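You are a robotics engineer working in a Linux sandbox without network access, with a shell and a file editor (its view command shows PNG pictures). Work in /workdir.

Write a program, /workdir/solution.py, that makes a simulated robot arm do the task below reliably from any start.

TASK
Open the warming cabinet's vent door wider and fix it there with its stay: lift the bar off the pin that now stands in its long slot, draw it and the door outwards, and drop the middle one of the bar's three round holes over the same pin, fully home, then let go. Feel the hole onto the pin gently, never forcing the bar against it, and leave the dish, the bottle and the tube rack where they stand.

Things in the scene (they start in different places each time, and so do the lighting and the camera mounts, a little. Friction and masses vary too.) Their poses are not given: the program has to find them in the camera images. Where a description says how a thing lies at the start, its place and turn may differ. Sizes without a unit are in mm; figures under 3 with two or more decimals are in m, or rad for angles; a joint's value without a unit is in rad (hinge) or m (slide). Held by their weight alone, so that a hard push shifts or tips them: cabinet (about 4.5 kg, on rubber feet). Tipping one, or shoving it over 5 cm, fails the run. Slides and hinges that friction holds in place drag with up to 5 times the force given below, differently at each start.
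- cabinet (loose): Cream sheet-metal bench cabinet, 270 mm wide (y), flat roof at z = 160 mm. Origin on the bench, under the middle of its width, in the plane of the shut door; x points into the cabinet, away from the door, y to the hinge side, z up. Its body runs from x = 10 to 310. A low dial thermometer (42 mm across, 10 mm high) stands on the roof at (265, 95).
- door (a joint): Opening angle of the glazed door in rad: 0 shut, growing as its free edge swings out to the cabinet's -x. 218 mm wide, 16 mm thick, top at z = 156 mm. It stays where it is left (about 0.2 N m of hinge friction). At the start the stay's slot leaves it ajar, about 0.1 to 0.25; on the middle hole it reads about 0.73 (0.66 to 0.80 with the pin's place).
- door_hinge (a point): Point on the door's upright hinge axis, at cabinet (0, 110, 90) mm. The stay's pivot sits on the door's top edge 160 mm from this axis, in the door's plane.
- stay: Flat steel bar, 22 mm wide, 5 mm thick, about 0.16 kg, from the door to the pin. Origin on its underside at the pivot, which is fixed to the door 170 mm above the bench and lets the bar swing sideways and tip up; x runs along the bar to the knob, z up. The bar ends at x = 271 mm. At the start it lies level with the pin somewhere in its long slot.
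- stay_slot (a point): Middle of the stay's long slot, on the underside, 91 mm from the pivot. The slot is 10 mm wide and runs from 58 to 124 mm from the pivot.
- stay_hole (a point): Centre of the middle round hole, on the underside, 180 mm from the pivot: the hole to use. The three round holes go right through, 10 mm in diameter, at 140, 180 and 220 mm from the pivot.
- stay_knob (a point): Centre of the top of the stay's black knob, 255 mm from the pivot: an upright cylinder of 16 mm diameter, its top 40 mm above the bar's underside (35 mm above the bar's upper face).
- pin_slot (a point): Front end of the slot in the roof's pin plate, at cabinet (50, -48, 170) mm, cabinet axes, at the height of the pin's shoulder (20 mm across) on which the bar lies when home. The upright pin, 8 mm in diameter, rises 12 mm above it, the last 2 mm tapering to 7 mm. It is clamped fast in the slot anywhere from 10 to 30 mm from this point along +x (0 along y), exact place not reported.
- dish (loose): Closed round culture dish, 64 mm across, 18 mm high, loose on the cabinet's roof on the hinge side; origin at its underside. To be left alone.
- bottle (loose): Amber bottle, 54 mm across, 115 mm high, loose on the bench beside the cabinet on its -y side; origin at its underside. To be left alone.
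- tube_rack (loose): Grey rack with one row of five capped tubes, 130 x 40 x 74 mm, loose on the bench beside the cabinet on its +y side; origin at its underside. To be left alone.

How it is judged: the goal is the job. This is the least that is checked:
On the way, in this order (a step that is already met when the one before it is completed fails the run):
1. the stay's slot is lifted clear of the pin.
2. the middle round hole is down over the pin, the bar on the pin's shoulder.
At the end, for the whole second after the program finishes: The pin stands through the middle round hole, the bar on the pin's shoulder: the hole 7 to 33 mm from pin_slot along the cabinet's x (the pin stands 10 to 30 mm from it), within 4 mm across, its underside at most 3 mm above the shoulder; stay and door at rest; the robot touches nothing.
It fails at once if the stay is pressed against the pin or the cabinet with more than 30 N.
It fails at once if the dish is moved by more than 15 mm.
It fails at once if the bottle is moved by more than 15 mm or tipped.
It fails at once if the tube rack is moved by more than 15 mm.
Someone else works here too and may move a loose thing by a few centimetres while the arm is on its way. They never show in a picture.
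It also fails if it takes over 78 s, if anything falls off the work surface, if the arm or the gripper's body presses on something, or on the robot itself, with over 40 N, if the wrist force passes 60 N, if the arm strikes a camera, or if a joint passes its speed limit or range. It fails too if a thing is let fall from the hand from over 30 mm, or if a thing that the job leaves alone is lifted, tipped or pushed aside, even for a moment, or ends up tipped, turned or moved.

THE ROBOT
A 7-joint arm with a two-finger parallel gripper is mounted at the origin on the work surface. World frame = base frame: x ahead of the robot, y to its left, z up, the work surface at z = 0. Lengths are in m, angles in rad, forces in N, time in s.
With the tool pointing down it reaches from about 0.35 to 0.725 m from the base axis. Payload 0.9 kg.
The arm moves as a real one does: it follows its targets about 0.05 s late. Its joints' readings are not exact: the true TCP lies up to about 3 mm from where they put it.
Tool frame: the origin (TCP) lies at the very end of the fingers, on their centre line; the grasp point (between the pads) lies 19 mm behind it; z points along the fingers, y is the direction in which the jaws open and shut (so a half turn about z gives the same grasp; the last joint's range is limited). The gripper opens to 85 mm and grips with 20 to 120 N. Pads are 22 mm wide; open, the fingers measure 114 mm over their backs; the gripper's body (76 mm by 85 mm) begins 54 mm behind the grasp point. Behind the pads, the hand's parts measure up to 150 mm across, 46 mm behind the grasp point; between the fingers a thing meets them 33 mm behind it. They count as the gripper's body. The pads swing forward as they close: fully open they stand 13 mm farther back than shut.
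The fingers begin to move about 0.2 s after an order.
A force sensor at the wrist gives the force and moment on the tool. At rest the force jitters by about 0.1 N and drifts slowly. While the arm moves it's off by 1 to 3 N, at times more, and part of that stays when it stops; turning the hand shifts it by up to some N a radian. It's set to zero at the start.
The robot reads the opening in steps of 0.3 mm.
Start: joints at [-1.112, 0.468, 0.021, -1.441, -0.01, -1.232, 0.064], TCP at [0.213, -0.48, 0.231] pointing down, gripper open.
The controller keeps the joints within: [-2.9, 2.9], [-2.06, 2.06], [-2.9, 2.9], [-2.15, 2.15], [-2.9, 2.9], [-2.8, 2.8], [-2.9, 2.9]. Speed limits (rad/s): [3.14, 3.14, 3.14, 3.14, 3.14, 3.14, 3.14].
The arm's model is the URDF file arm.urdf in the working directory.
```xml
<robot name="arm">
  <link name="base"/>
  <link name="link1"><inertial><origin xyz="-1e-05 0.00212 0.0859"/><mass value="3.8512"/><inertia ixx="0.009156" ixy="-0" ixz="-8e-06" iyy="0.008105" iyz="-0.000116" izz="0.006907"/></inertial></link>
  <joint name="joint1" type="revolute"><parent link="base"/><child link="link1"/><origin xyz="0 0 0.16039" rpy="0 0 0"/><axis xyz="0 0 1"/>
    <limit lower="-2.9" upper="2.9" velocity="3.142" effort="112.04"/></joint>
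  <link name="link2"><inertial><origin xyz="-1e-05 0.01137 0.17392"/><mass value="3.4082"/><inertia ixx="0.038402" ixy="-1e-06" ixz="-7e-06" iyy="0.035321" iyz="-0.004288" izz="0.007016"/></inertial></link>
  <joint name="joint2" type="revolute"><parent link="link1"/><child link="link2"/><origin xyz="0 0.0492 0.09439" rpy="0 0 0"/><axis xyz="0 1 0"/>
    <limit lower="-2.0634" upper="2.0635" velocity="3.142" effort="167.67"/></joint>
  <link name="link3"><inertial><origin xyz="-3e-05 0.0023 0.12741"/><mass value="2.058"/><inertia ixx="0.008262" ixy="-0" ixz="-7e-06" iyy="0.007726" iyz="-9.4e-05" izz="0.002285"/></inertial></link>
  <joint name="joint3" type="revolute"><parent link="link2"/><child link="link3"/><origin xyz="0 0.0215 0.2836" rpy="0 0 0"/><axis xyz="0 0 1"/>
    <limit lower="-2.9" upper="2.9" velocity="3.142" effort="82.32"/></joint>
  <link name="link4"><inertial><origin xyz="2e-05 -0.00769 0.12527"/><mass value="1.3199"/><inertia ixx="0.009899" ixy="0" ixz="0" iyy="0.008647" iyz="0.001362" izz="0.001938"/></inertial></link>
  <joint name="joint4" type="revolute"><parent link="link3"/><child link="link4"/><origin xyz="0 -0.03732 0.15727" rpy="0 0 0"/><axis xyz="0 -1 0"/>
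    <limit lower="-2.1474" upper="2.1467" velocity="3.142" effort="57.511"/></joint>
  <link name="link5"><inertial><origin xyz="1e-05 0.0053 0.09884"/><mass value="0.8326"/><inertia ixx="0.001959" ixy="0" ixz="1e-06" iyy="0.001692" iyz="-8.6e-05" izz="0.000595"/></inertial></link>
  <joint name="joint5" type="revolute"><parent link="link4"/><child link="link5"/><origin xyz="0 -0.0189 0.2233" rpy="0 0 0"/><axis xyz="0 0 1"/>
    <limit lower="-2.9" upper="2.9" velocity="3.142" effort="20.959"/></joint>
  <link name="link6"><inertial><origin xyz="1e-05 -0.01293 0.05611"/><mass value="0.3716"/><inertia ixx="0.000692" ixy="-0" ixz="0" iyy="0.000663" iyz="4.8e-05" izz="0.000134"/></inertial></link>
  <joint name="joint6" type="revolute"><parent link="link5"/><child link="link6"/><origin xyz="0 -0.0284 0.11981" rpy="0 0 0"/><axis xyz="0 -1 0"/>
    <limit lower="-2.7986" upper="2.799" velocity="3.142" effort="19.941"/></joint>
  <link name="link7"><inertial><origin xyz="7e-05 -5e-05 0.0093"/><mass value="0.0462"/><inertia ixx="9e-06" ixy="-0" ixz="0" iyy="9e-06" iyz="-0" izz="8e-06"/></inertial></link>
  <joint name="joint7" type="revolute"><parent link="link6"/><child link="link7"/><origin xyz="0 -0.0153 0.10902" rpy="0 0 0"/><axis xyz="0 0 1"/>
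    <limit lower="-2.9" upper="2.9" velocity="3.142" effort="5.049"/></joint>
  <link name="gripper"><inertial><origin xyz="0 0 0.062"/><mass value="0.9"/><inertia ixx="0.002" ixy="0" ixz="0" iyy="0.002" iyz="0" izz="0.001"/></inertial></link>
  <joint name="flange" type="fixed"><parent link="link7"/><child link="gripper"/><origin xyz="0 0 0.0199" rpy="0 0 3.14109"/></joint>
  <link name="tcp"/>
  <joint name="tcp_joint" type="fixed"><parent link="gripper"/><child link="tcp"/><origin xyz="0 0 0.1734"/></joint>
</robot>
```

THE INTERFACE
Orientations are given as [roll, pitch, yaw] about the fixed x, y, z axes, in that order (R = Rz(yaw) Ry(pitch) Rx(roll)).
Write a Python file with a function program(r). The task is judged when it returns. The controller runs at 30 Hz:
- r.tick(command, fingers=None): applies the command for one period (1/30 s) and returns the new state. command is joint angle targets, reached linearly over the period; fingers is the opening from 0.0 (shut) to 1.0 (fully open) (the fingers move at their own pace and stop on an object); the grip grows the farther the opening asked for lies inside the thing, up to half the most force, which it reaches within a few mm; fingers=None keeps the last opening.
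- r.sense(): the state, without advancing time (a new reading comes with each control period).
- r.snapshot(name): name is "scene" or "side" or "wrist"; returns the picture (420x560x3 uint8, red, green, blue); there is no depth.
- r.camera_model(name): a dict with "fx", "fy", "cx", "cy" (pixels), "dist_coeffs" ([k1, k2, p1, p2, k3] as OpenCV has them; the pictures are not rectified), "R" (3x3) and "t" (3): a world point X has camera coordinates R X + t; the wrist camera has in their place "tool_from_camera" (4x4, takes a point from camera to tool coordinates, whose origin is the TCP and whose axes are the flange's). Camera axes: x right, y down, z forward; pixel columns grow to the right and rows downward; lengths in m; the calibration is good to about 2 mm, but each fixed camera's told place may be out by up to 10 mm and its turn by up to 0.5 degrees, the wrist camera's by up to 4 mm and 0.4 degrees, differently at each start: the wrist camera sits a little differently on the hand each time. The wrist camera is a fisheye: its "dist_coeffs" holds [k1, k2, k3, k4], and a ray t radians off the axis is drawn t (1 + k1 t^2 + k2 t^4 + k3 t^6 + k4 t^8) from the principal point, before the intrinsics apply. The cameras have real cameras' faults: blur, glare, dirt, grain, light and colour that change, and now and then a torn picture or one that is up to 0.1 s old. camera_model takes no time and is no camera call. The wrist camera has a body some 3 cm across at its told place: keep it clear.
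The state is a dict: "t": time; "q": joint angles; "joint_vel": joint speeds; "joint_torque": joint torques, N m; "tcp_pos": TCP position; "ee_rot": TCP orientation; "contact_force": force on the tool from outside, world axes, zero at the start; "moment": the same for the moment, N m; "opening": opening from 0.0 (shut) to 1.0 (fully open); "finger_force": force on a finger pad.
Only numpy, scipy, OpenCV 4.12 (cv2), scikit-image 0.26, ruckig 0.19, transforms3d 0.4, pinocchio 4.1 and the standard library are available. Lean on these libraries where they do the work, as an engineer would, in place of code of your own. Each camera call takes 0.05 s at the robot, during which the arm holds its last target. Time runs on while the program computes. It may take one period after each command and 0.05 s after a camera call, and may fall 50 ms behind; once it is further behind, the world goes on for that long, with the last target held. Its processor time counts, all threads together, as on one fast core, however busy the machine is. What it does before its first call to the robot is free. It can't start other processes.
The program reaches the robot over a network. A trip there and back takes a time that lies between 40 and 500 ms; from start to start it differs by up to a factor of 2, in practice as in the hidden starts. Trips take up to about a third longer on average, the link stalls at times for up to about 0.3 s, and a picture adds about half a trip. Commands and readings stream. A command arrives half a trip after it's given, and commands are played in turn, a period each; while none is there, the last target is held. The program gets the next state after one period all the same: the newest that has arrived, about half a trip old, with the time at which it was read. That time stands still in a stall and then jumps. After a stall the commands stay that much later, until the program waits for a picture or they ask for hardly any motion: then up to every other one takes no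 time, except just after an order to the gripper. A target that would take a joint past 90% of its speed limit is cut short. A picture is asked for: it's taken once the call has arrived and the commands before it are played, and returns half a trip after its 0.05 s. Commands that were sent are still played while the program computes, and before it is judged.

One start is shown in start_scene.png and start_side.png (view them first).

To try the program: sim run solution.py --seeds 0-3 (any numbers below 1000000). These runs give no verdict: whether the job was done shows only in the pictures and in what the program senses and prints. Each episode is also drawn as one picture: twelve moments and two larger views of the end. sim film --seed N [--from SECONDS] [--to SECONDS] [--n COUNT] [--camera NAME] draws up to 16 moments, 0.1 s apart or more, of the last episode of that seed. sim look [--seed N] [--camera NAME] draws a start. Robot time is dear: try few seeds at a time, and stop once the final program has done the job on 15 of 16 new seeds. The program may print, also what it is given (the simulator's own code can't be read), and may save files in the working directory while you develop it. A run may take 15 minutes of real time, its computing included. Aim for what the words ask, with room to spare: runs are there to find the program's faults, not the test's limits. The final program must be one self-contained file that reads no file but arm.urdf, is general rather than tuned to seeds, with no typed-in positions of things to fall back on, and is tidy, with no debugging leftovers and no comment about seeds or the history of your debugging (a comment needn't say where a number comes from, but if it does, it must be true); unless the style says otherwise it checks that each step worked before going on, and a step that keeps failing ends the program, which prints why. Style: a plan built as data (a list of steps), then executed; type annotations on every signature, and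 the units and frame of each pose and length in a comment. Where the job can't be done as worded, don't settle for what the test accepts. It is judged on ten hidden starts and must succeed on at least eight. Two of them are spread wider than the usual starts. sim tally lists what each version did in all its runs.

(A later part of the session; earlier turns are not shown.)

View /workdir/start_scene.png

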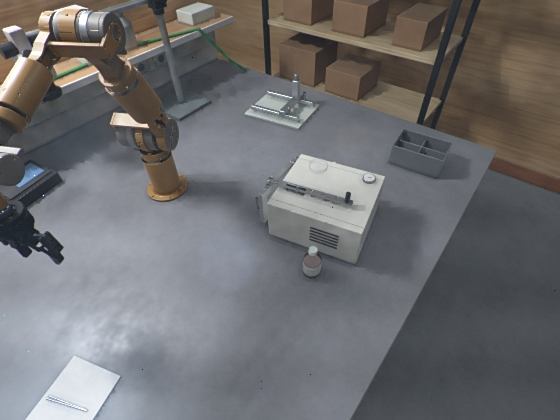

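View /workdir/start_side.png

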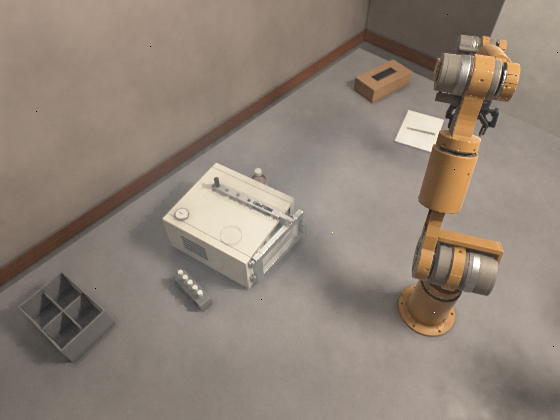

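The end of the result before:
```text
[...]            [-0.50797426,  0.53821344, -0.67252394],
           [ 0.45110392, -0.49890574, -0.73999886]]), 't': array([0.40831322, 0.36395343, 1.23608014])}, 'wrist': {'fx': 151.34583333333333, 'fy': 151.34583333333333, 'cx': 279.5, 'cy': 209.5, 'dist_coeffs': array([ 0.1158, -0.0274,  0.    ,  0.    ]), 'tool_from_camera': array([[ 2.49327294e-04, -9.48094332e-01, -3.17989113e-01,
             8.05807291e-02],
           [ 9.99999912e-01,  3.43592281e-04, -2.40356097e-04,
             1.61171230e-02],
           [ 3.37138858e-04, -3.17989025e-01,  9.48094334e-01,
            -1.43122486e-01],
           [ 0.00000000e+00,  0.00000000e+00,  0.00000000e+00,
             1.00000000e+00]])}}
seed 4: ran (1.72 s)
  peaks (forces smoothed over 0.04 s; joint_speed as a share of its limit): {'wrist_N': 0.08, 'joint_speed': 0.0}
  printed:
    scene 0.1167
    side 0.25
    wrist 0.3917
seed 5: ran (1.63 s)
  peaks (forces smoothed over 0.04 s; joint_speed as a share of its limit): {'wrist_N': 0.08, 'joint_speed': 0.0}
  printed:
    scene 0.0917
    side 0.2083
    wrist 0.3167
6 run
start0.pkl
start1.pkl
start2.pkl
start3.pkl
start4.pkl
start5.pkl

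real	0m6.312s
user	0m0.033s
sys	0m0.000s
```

```bash
cd /workdir; cat > dev/top.py <<'E'
import pickle,cv2,numpy as np
rows=[]
for i in range(6):
    d=pickle.load(open(f'data/start{i}.pkl','rb'));row=[]
    for n in('scene','side'):
        m=d['models'][n]
        X,Y=np.meshgrid(np.arange(.1,.95,.0025),np.arange(-.6,.6,.0025))
        P=np.stack([X,Y,0*X+.16],-1).reshape(-1,3)
        K=np.array([[m['fx'],0,m['cx']],[0,m['fy'],m['cy']],[0,0,1]])
        uv=cv2.projectPoints(P,cv2.Rodrigues(m['R'])[0],m['t'],K,m['dist_coeffs'])[0].reshape(*X.shape,2).astype('f4')
        row.append(cv2.remap(d['im'][n],uv,None,cv2.INTER_CUBIC)[::-1,:,::-1])
        print(n,-m['R'].T@m['t'])
    rows.append(np.vstack(row))
cv2.imwrite('m.png',np.hstack(rows))
E
python3 dev/top.py
```

View /workdir/m.png

```text
scene [ 0.99187888 -0.49479213  0.88868223]
side [-0.0731      0.69816126  1.1551204 ]
scene [ 0.97332698 -0.4896346   0.9053144 ]
side [-0.05255712  0.67047244  1.1525381 ]
scene [ 0.99135352 -0.48025476  0.88711778]
side [-0.05549878  0.69078098  1.18990127]
scene [ 0.97785087 -0.50987998  0.86310898]
side [-0.05287883  0.68438555  1.16743715]
scene [ 0.98156743 -0.49931092  0.88952393]
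side [-0.07205434  0.68068244  1.17510176]
scene [ 0.9890228  -0.47092165  0.89174699]
side [-0.03743046  0.65586521  1.18209158]
```

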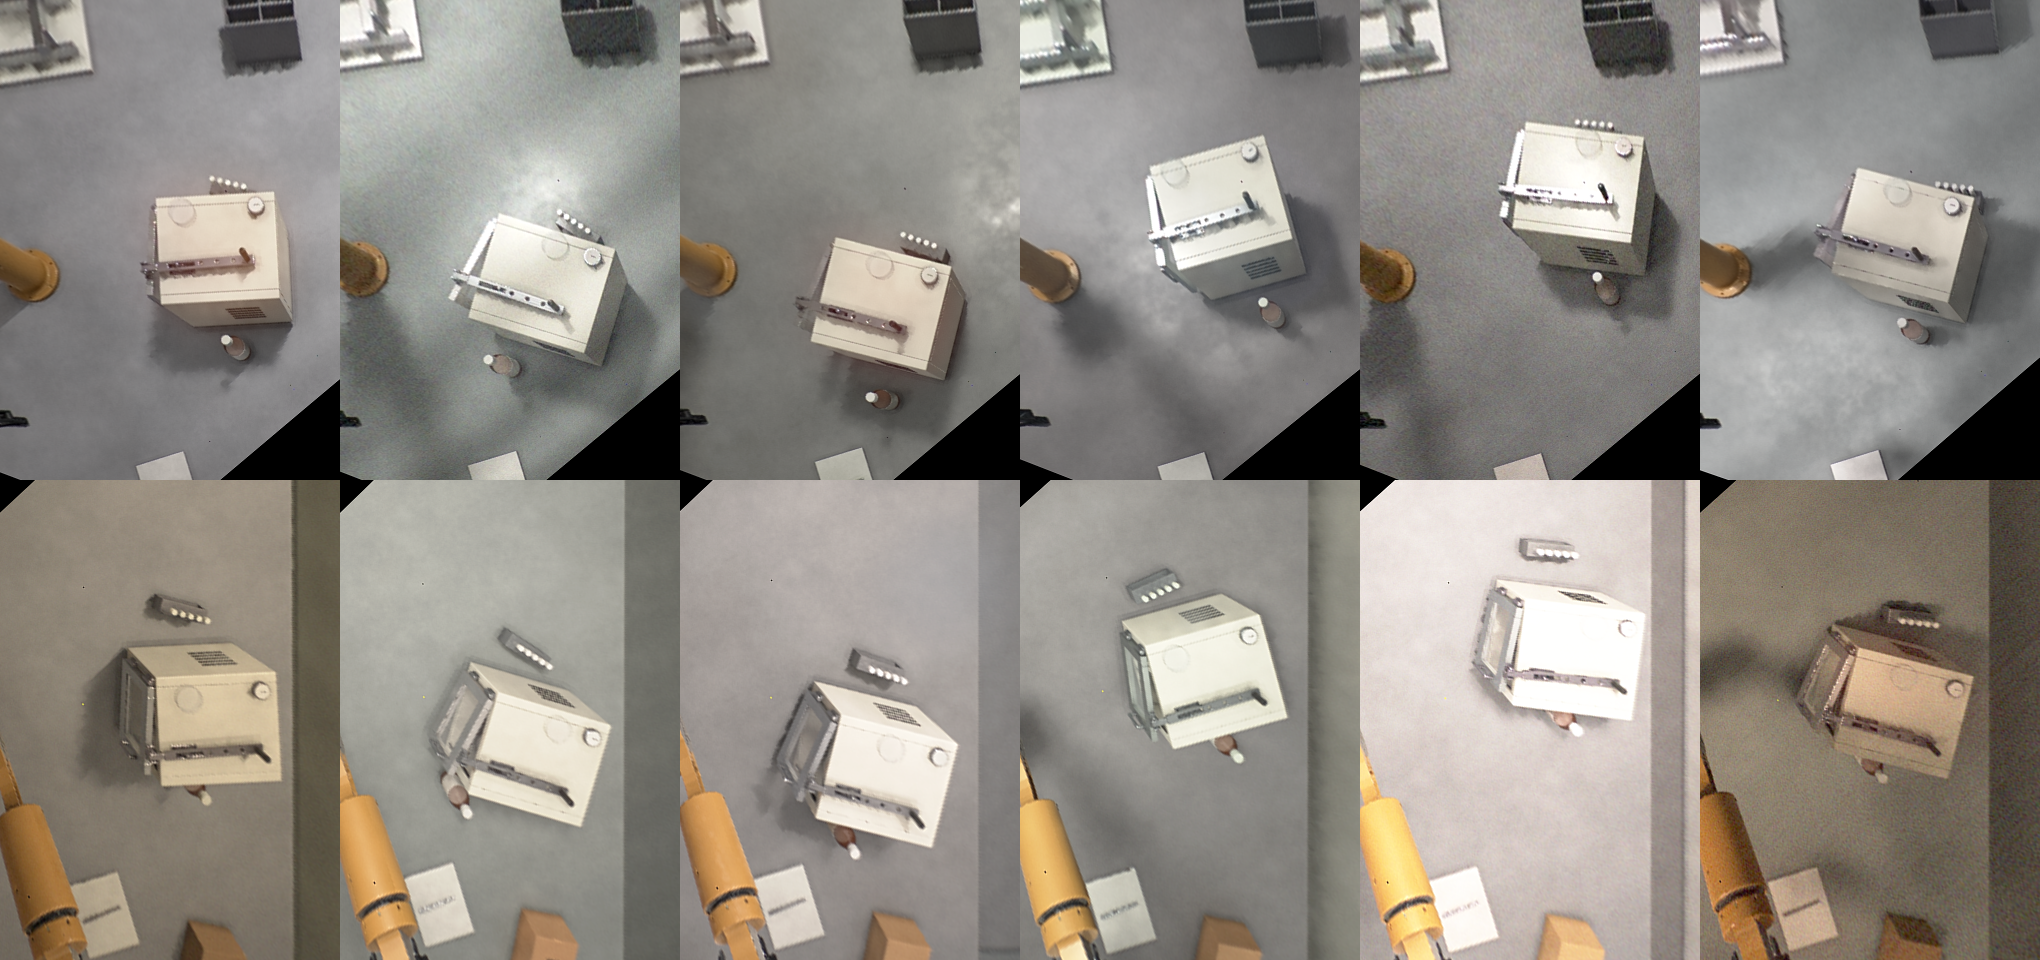

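```bash
cd /workdir; cat > dev/base.py <<'E'
import numpy as np, cv2, pinocchio as pin
from scipy.spatial.transform import Rotation
cv2.setNumThreads(1)
DT=1/30
MODEL=pin.buildModelFromUrdf('arm.urdf'); DATA=MODEL.createData(); TCP=MODEL.getFrameId('tcp')
def fk(q):
    pin.framesForwardKinematics(MODEL,DATA,np.asarray(q,float)); return DATA.oMf[TCP].homogeneous.copy()
def ik(T,q0):
    q=np.array(q0,float); free=[0,1,3,4,5,6]
    for _ in range(60):
        C=fk(q); e=np.r_[T[:3,3]-C[:3,3],pin.log3(T[:3,:3]@C[:3,:3].T)]
        if np.abs(e).max()<1e-6: return q
        J=pin.computeFrameJacobian(MODEL,DATA,q,TCP,pin.LOCAL_WORLD_ALIGNED)[:,free]
        d=np.linalg.solve(J.T@J+1e-6*np.eye(6),J.T@e); q[free]+=d*min(1,.4/np.abs(d).max())
    return None
def pose(x=0,y=0,z=0,roll=0,pitch=0,yaw=0):
    T=np.eye(4);T[:3,:3]=pin.rpy.rpyToMatrix(roll,pitch,yaw);T[:3,3]=x,y,z;return T
def coarse(ims,models):
    step=.004; tops=[]
    X,Y=np.meshgrid(np.arange(-.1,1.1,step),np.arange(-.7,.7,step))
    for im,m in zip(ims,models):
        P=np.stack([X,Y,0*X+.16],-1)@m['R'].T+m['t']
        x,y=P[...,0]/P[...,2],P[...,1]/P[...,2];r2=x*x+y*y;k1,k2,p1,p2,k3=m['dist_coeffs']
        r2=np.minimum(r2,1.2);g=1+r2*(k1+r2*(k2+r2*k3))
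        u=m['fx']*(x*g+2*p1*x*y+p2*(r2+2*x*x))+m['cx'];v=m['fy']*(y*g+p1*(r2+2*y*y)+2*p2*x*y)+m['cy']
        L=np.log(cv2.GaussianBlur(im.astype('f4').mean(2),(0,0),.8)+10)
        tops.append(cv2.remap(L,u.astype('f4'),v.astype('f4'),cv2.INTER_LINEAR,borderMode=cv2.BORDER_REPLICATE))
    top=np.dstack(tops);best=[];n=240
    for yaw in np.radians(np.arange(-75,76,2.5)):
        c,s=np.cos(yaw),np.sin(yaw);R=np.array([[c,-s],[s,c]])
        M=np.c_[R,(np.array([.55+.1,.7]))/step-R@[n/2,n/2]]
        W=cv2.warpAffine(top,M,(n,n),flags=cv2.INTER_LINEAR|cv2.WARP_INVERSE_MAP,borderMode=cv2.BORDER_REPLICATE)
        gx=cv2.Sobel(W,cv2.CV_32F,1,0)/4;gy=cv2.Sobel(W,cv2.CV_32F,0,1)/4
        ex=np.clip((abs(gx)-2*abs(gy))/.06,0,1);ey=np.clip((abs(gy)-2*abs(gx))/.06,0,1)
        ex=cv2.blur(cv2.dilate(cv2.blur(ex,(1,67)),np.ones((1,3))),(3,1)).sum(2);ey=cv2.blur(cv2.dilate(cv2.blur(ey,(75,1)),np.ones((3,1))),(1,3)).sum(2)
        S=np.roll(ex,37,1)+np.roll(ex,-38,1)+np.roll(ey,34,0)+np.roll(ey,-34,0)
        S[:40]=S[-40:]=0;S[:,:40]=S[:,-40:]=0
        j,i=np.unravel_index(S.argmax(),S.shape)
        p=(M@[i+.5,j,1])*step-[.1,.7]-R@[.16,0]
        best.append((S[j,i]/8,p[0],p[1],yaw))
    best.sort(reverse=True)
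    return best
E
cat > dev/t1.py <<'E'
import sys;sys.path.insert(0,'dev')
from base import *
import pickle,time
for i in range(6):
    d=pickle.load(open(f'data/start{i}.pkl','rb'));t=time.time()
    b=coarse([d['im'][n] for n in('scene','side')],[d['models'][n] for n in('scene','side')])
    o=[x for x in b if abs(x[3]-b[0][3])>.3][0]
    print(np.round(b[0],3),np.round(o,3),time.time()-t)
    C=pose(b[0][1],b[0][2],0,yaw=b[0][3])
    for q3 in (-1.2,-.8,-.4,0,.4,.8,1.2):
        T=C@pose(.225,-.048,.185,np.pi,0,np.pi)
        q=ik(T,[0,.8,q3,-1.2,0,-1.1,2.6*np.sign(q3+.01)]);print('   ',np.round(T[:3,3],2),None if q is None else np.round(q,2))
E
python3 dev/t1.py
```

```text
[ 0.946  0.485 -0.031  0.044] [ 0.365  0.617  0.136 -1.309] 0.23023772239685059
    [ 0.71 -0.07  0.18] [ 0.06  1.27 -1.2  -0.39  1.12 -1.72 -3.49]
    [ 0.71 -0.07  0.18] [ 0.06  1.18 -0.8  -0.42  0.73 -1.65 -3.42]
    [ 0.71 -0.07  0.18] [ 0.02  1.09 -0.4  -0.48  0.35 -1.6  -3.34]
    [ 0.71 -0.07  0.18] [-0.06  1.    0.   -0.58 -0.   -1.56  3.04]
    [ 0.71 -0.07  0.18] [-0.18  0.94  0.4  -0.69 -0.32 -1.55  3.17]
    [ 0.71 -0.07  0.18] [-0.34  0.93  0.8  -0.81 -0.61 -1.58  3.3 ]
    [ 0.71 -0.07  0.18] [-0.48  0.99  1.2  -0.9  -0.9  -1.68  3.44]
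[ 0.889  0.45  -0.057 -0.305] [ 0.549  0.564 -0.275  1.265] 0.22214007377624512
    [ 0.65 -0.17  0.18] [ 0.02  1.2  -1.2  -0.66  1.06 -1.64 -3.43]
    [ 0.65 -0.17  0.18] [-0.    1.07 -0.8  -0.71  0.68 -1.53 -3.33]
    [ 0.65 -0.17  0.18] [-0.08  0.95 -0.4  -0.78  0.33 -1.45 -3.2 ]
    [ 0.65 -0.17  0.18] [-0.21  0.86  0.   -0.88 -0.   -1.41  3.24]
    [ 0.65 -0.17  0.18] [-0.39  0.8   0.4  -0.98 -0.29 -1.4   3.39]
    [ 0.65 -0.17  0.18] [-0.58  0.81  0.8  -1.08 -0.55 -1.45  3.56]
    [ 0.65 -0.17  0.18] [-0.75  0.89  1.2  -1.16 -0.81 -1.56  3.72]
[ 0.839  0.455 -0.115 -0.262] [ 0.511  0.585 -0.301  1.309] 0.22366571426391602
    [ 0.66 -0.22  0.18] [-0.11  1.24 -1.2  -0.53  1.09 -1.68 -3.48]
    [ 0.66 -0.22  0.18] [-0.12  1.13 -0.8  -0.57  0.71 -1.59 -3.39]
    [ 0.66 -0.22  0.18] [-0.17  1.02 -0.4  -0.64  0.34 -1.52 -3.29]
    [ 0.66 -0.22  0.18] [-0.28  0.93  0.   -0.73 -0.   -1.48  3.12]
    [ 0.66 -0.22  0.18] [-0.43  0.87  0.4  -0.84 -0.3  -1.47  3.27]
    [ 0.66 -0.22  0.18] [-0.61  0.87  0.8  -0.95 -0.58 -1.51  3.42]
    [ 0.66 -0.22  0.18] [-0.77  0.94  1.2  -1.03 -0.86 -1.62  3.57]
[0.906 0.438 0.053 0.262] [ 0.541  0.57   0.235 -1.309] 0.2256004810333252
    [0.67 0.06 0.18] [ 0.37  1.2  -1.2  -0.67  1.06 -1.64 -3.65]
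    [0.67 0.06 0.18] [ 0.35  1.07 -0.8  -0.71  0.68 -1.53 -3.54]
    [0.67 0.06 0.18] [ 0.27  0.95 -0.4  -0.79  0.32 -1.45 -3.41]
    [0.67 0.06 0.18] [ 0.14  0.85  0.   -0.88 -0.   -1.4   3.02]
    [0.67 0.06 0.18] [-0.04  0.8   0.4  -0.99 -0.29 -1.4   3.18]
    [0.67 0.06 0.18] [-0.23  0.81  0.8  -1.09 -0.55 -1.44  3.34]
    [0.67 0.06 0.18] [-0.4   0.89  1.2  -1.17 -0.81 -1.56  3.51]
[ 0.822  0.485  0.166 -0.131] [ 0.409  0.611 -0.006  1.309] 0.2247154712677002
    [0.7  0.09 0.18] [ 0.31  1.25 -1.2  -0.44  1.11 -1.7  -3.12]
    [0.7  0.09 0.18] [ 0.3   1.16 -0.8  -0.48  0.72 -1.63 -3.05]
    [0.7  0.09 0.18] [ 0.26  1.06 -0.4  -0.55  0.35 -1.57 -2.96]
    [0.7  0.09 0.18] [ 0.17  0.97  0.   -0.65 -0.   -1.52  3.44]
    [0.7  0.09 0.18] [ 0.03  0.91  0.4  -0.76 -0.31 -1.51  3.57]
    [0.7  0.09 0.18] [-0.13  0.91  0.8  -0.87 -0.6  -1.55  3.72]
    [0.7  0.09 0.18] [-0.29  0.97  1.2  -0.95 -0.88 -1.65  3.86]
[ 0.889  0.451  0.056 -0.262] [ 0.559  0.572 -0.165  1.309] 0.22350120544433594
    [ 0.66 -0.05  0.18] [ 0.23  1.18 -1.2  -0.74  1.04 -1.62 -3.33]
    [ 0.66 -0.05  0.18] [ 0.2   1.04 -0.8  -0.79  0.67 -1.5  -3.21]
    [ 0.66 -0.05  0.18] [ 0.12  0.91 -0.4  -0.86  0.32 -1.41 -3.07]
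    [ 0.66 -0.05  0.18] [-0.03  0.82  0.   -0.96 -0.   -1.37  3.37]
    [ 0.66 -0.05  0.18] [-0.22  0.76  0.4  -1.06 -0.28 -1.36  3.54]
    [ 0.66 -0.05  0.18] [-0.42  0.77  0.8  -1.16 -0.53 -1.41  3.71]
    [ 0.66 -0.05  0.18] [-0.6   0.86  1.2  -1.24 -0.78 -1.52  3.88]
```

```bash
cd /workdir; cat dev/base.py > dev/look.py; cat >> dev/look.py <<'E'
import pickle,os,time
def program(r):
    q=r.sense()['q'].copy()
    def go(q1,T,f=None):
        nonlocal q
        n=int(T*30)
        for i in range(1,n+1):
            s=i/n;r.tick(q+(q1-q)*(s**3*(10-15*s+6*s*s)),f)
        q=q1
    ms={n:r.camera_model(n) for n in('scene','side','wrist')}
    ims=[r.snapshot(n) for n in('scene','side')]
    b=coarse(ims,[ms['scene'],ms['side']])[0];print(b)
    C=pose(b[1],b[2],0,yaw=b[3])
    T=fk(q);T[2,3]=.33;go(ik(T,q),1.,.6)
    out=[]
    for k,(x,y,z,yaw,tilt) in enumerate([(.08,-.048,.25,0,0),(.13,-.12,.24,1.35,0),(.17,-.06,.24,2.6,0),(.225,-.048,.24,2.65,.25),(.225,-.048,.222,2.65,.25)]):
        T=C@pose(x,y,z,np.pi,0,yaw)@pose(pitch=-tilt)
        q0=q.copy();q0[0]=np.arctan2(T[1,3],T[0,3]);q0[6]=-yaw
        q1=ik(T,q0);print(np.round(q1,2));q1[6]=max(q1[6],-2.88)
        go(q1,2 if k==0 else 1.3);go(q1,.4)
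        im=r.snapshot('wrist');s=r.sense();out.append((im,s));print(s['t'],np.round(s['q']-q1,4),np.round(s['contact_force'],2))
    pickle.dump(dict(C=C,views=out,models=ms,ims=ims,ims2=[r.snapshot(n) for n in('scene','side')]),open(f'data/look_{b[1]*1000:.0f}_{b[2]*1000:.0f}.pkl','wb'))
E
sim run dev/look.py --seeds 0-3; ls data pics
```

```text
seed 0: ran (12.71 s, 0.18 s of it while the program computed)
  peaks (forces smoothed over 0.04 s; joint_speed as a share of its limit): {'wrist_N': 0.7, 'joint_speed': 0.64}
  printed:
    (np.float32(0.8887232), np.float64(0.45035079068327943), np.float64(-0.0566571715015178), np.float64(-0.30543261909900765))
    [-0.2   0.46  0.02 -1.4  -0.01 -1.28  0.13]
    3.9083 [ 0.0001 -0.0001 -0.      0.0001  0.0011 -0.     -0.    ] [-5.7  -1.14 -0.19]
    [-0.33  0.58  0.02 -1.23 -0.01 -1.33 -1.36]
    5.725 [ 0.0002  0.0004 -0.     -0.0004 -0.0001  0.0003  0.0001] [-7.38 -9.68  0.03]
    [-0.23  0.68  0.02 -1.06 -0.01 -1.41 -2.51]
    7.5333 [-0.0002 -0.0001  0.      0.0001 -0.      0.     -0.0001] [ -0.3  -13.38  -0.19]
    [-0.16  0.66  0.02 -1.13 -0.18 -1.15 -2.43]
    9.35 [ 0.0001  0.      0.      0.     -0.0001 -0.0001 -0.    ] [ -0.22 -13.39   1.38]
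    [-0.16  0.67  0.02 -1.17 -0.18 -1.11 -2.42]
    11.1667 [ 0.0003 -0.0001  0.      0.     -0.      0.      0.    ] [ -0.25 -13.26   1.57]
seed 1: ran (12.94 s, 0.14 s of it while the program computed)
  peaks (forces smoothed over 0.04 s; joint_speed as a share of its limit): {'wrist_N': 0.9, 'joint_speed': 0.63}
  printed:
    (np.float32(0.9063163), np.float64(0.4384974487206259), np.float64(0.0529450758634884), np.float64(0.2617993877991494))
    [ 0.09  0.46  0.02 -1.39 -0.01 -1.29 -0.15]
    3.95 [ 0.0004 -0.0001  0.      0.0001  0.0007 -0.0001  0.    ] [ 1.47  6.15 -0.22]
    [-0.01  0.62  0.02 -1.15 -0.01 -1.37 -1.6 ]
    5.7917 [ 0.0001  0.0006  0.     -0.0004  0.0002  0.0003 -0.0001] [-4.09  8.12  0.11]
    [ 0.1   0.68  0.02 -1.04 -0.01 -1.41 -2.74]
    7.6333 [-0.0002 -0.0001  0.      0.     -0.0002  0.     -0.0001] [-7.45  4.    0.17]
    [ 0.17  0.64  0.02 -1.16 -0.13 -1.11 -2.68]
    9.4833 [ 0.0001  0.0001  0.      0.0001 -0.0001 -0.     -0.    ] [-7.96  4.   -1.08]
    [ 0.17  0.65  0.02 -1.2  -0.13 -1.07 -2.67]
    11.325 [ 0.0003 -0.0001  0.      0.     -0.      0.      0.    ] [-7.52  3.84 -1.03]
seed 2: ran (13.14 s, 0.19 s of it while the program computed)
  peaks (forces smoothed over 0.04 s; joint_speed as a share of its limit): {'wrist_N': 0.7, 'joint_speed': 0.63}
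  printed:
    (np.float32(0.83903706), np.float64(0.45491320863613494), np.float64(-0.11531913157895701), np.float64(-0.2617993877991494))
    [-0.3   0.51  0.02 -1.31 -0.01 -1.32 -0.01]
    4.0417 [ 0.     -0.      0.      0.0001  0.0004 -0.     -0.    ] [0.17 1.06 0.39]
    [-0.41  0.66  0.02 -1.09 -0.01 -1.39 -1.48]
    5.9 [ 0.0002  0.0005  0.     -0.0004  0.      0.0003 -0.0001] [-1.89  2.2   0.36]
    [-0.31  0.74  0.02 -0.93 -0.01 -1.46 -2.63]
    7.7583 [-0.0002 -0.0001  0.      0.0001 -0.     -0.     -0.0001] [-3.4   0.68 -0.13]
    [-0.24  0.71  0.02 -1.04 -0.15 -1.18 -2.57]
    9.625 [ 0.0001  0.      0.      0.     -0.0001 -0.     -0.    ] [-3.45  0.59 -0.15]
    [-0.24  0.72  0.02 -1.08 -0.15 -1.13 -2.56]
    11.4917 [ 0.0003 -0.0001  0.      0.     -0.      0.      0.    ] [-3.18  0.53 -0.32]
seed 3: ran (12.69 s, 0.16 s of it while the program computed)
  peaks (forces smoothed over 0.04 s; joint_speed as a share of its limit): {'wrist_N': 0.8, 'joint_speed': 0.63}
  printed:
    (np.float32(0.94634515), np.float64(0.48528416022182674), np.float64(-0.03085222977040426), np.float64(0.04363323129985824))
    [-0.09  0.56  0.02 -1.23 -0.01 -1.35 -0.12]
    3.8833 [ 0.0002 -0.0001  0.      0.0001  0.0002 -0.0001 -0.    ] [-1.71  0.14 -0.33]
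    [-0.19  0.73  0.02 -0.96 -0.01 -1.45 -1.57]
    5.7 [ 0.0002  0.0006  0.     -0.0004  0.      0.0003 -0.0001] [-2.2  -1.18 -0.34]
    [-0.09  0.81  0.02 -0.81 -0.01 -1.52 -2.72]
    7.5167 [-0.0002 -0.0001  0.      0.0001  0.     -0.     -0.0001] [-1.11 -2.64 -0.53]
    [-0.02  0.76  0.02 -0.95 -0.13 -1.21 -2.67]
    9.3333 [ 0.0001  0.0001  0.      0.0001 -0.     -0.     -0.    ] [-1.23 -2.38 -0.19]
    [-0.02  0.77  0.02 -0.99 -0.13 -1.17 -2.66]
    11.15 [ 0.0004 -0.      0.      0.     -0.      0.      0.    ] [-1.12 -2.44 -0.11]
seed 0 drawn, picture: /workdir/pics/film_10_0.png
seed 1 drawn, picture: /workdir/pics/film_10_1.png
seed 2 drawn, picture: /workdir/pics/film_10_2.png
seed 3 drawn, picture: /workdir/pics/film_10_3.png
4 run
data:
look_438_53.pkl
look_450_-57.pkl
look_455_-115.pkl
look_485_-31.pkl
start0.pkl
start1.pkl
start2.pkl
start3.pkl
start4.pkl
start5.pkl

pics:
film_10_0.png
film_10_1.png
film_10_2.png
film_10_3.png
look_1.png
look_2.png
look_3.png
look_4.png
look_5.png
look_6.png
look_7.png
```

```bash
cd /workdir; python3 -c "
import cv2,numpy as np,pickle,glob
D=[pickle.load(open(f,'rb')) for f in sorted(glob.glob('data/look*'))]
cv2.imwrite('m.png',np.vstack([np.hstack([d['views'][k][0][:340,80:480,::-1] for k in range(5)]) for d in D]))
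cv2.imwrite('m2.png',np.vstack([np.hstack([cv2.resize(d['views'][4][0][90:300,170:400,::-1],None,fx=4,fy=4,interpolation=cv2.INTER_CUBIC) for d in D[i:i+2]]) for i in (0,2)]))"
```

View /workdir/m.png

View /workdir/m2.png

View /workdir/pics/film_10_0.png

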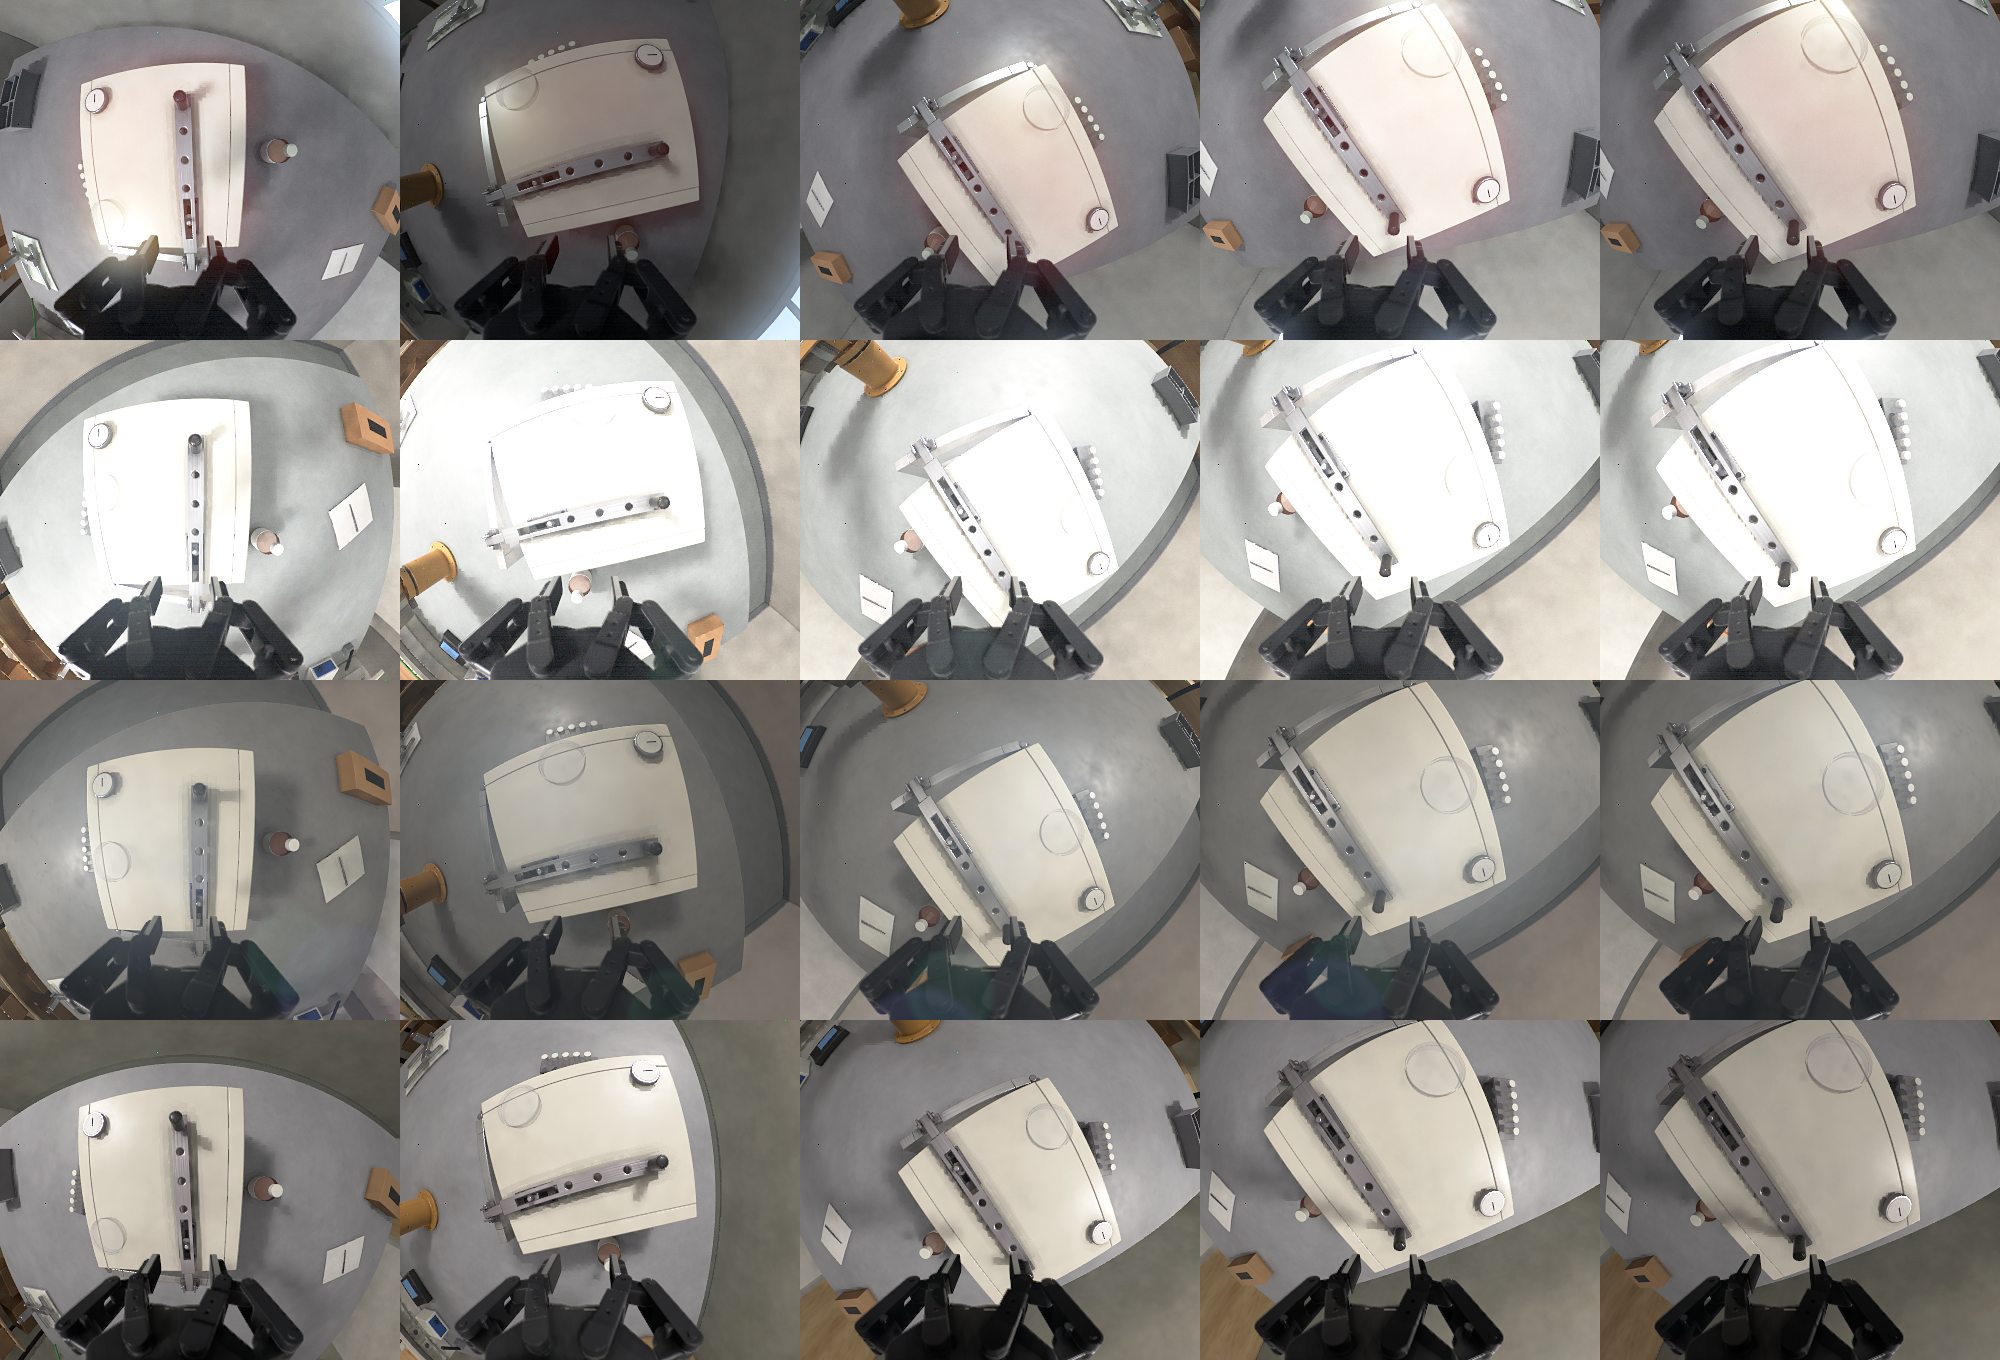

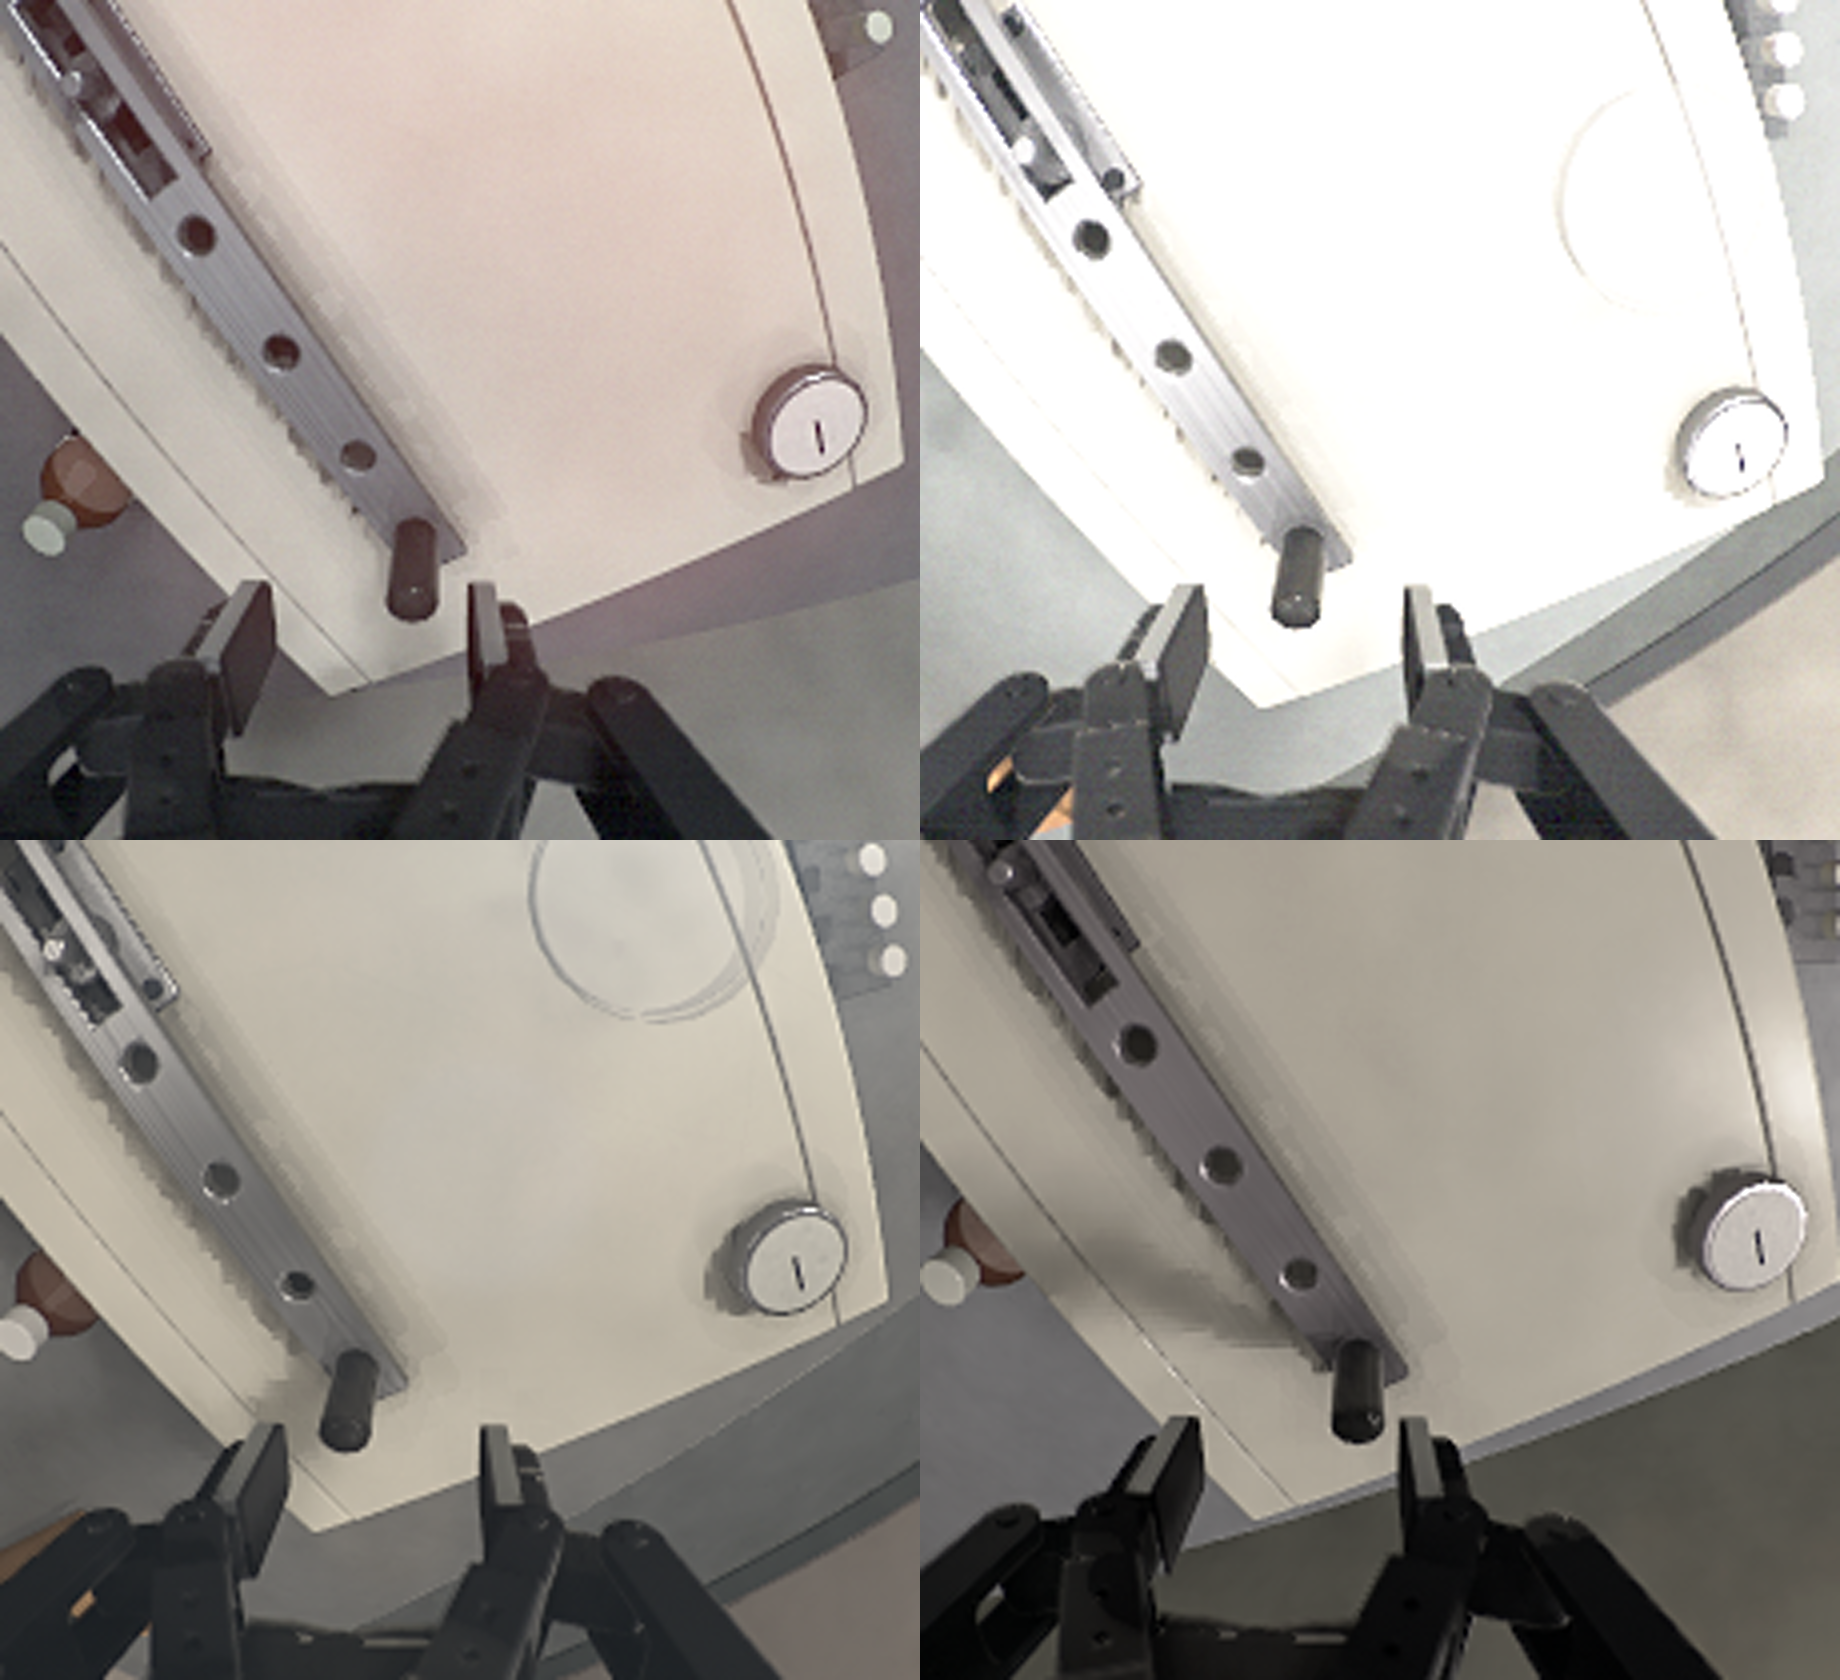

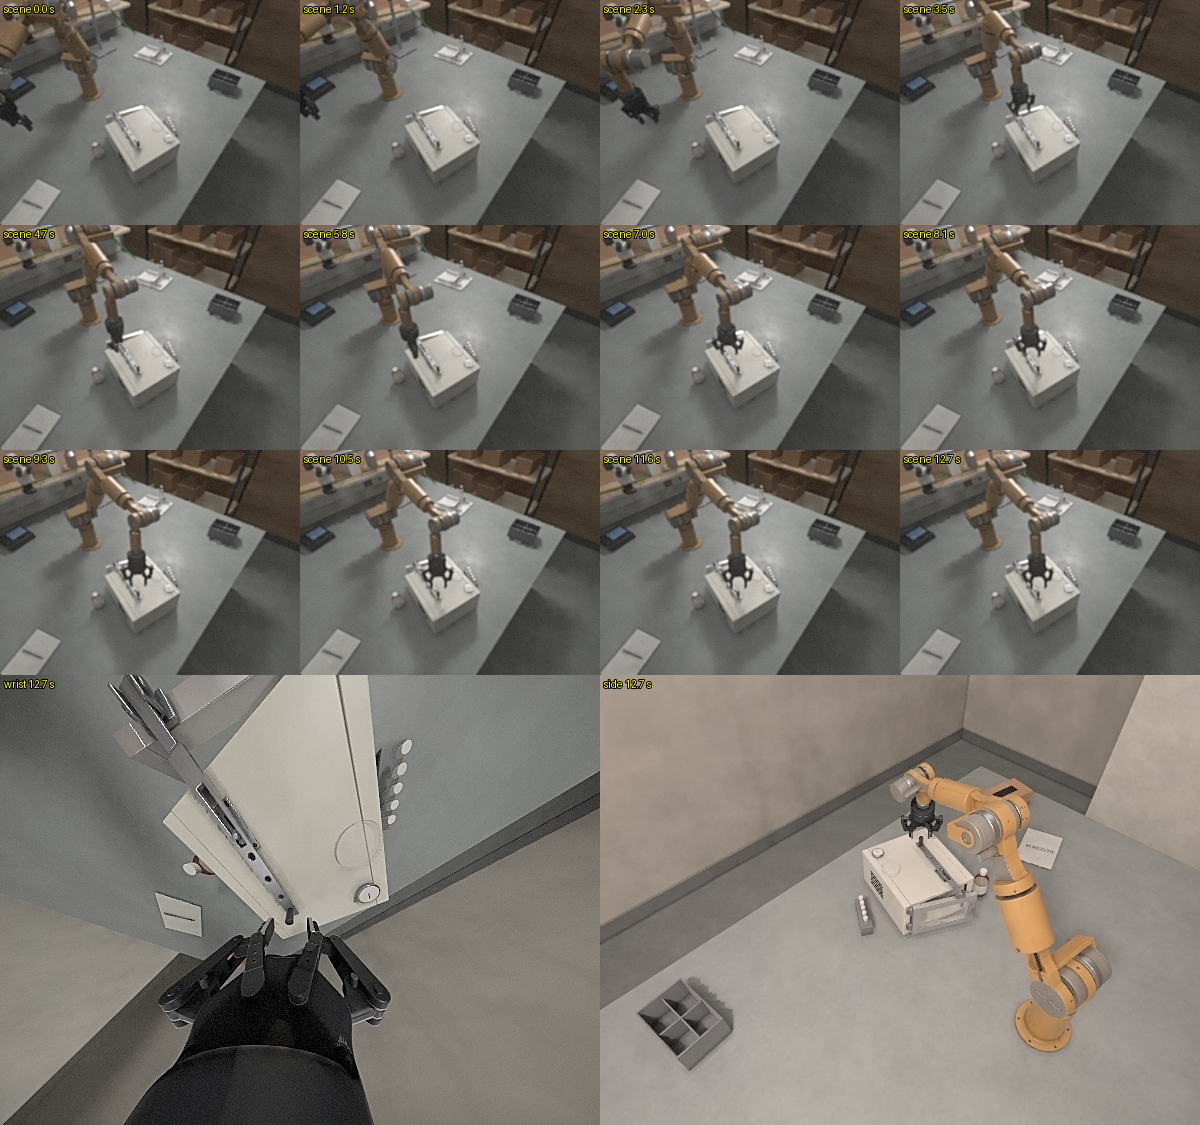

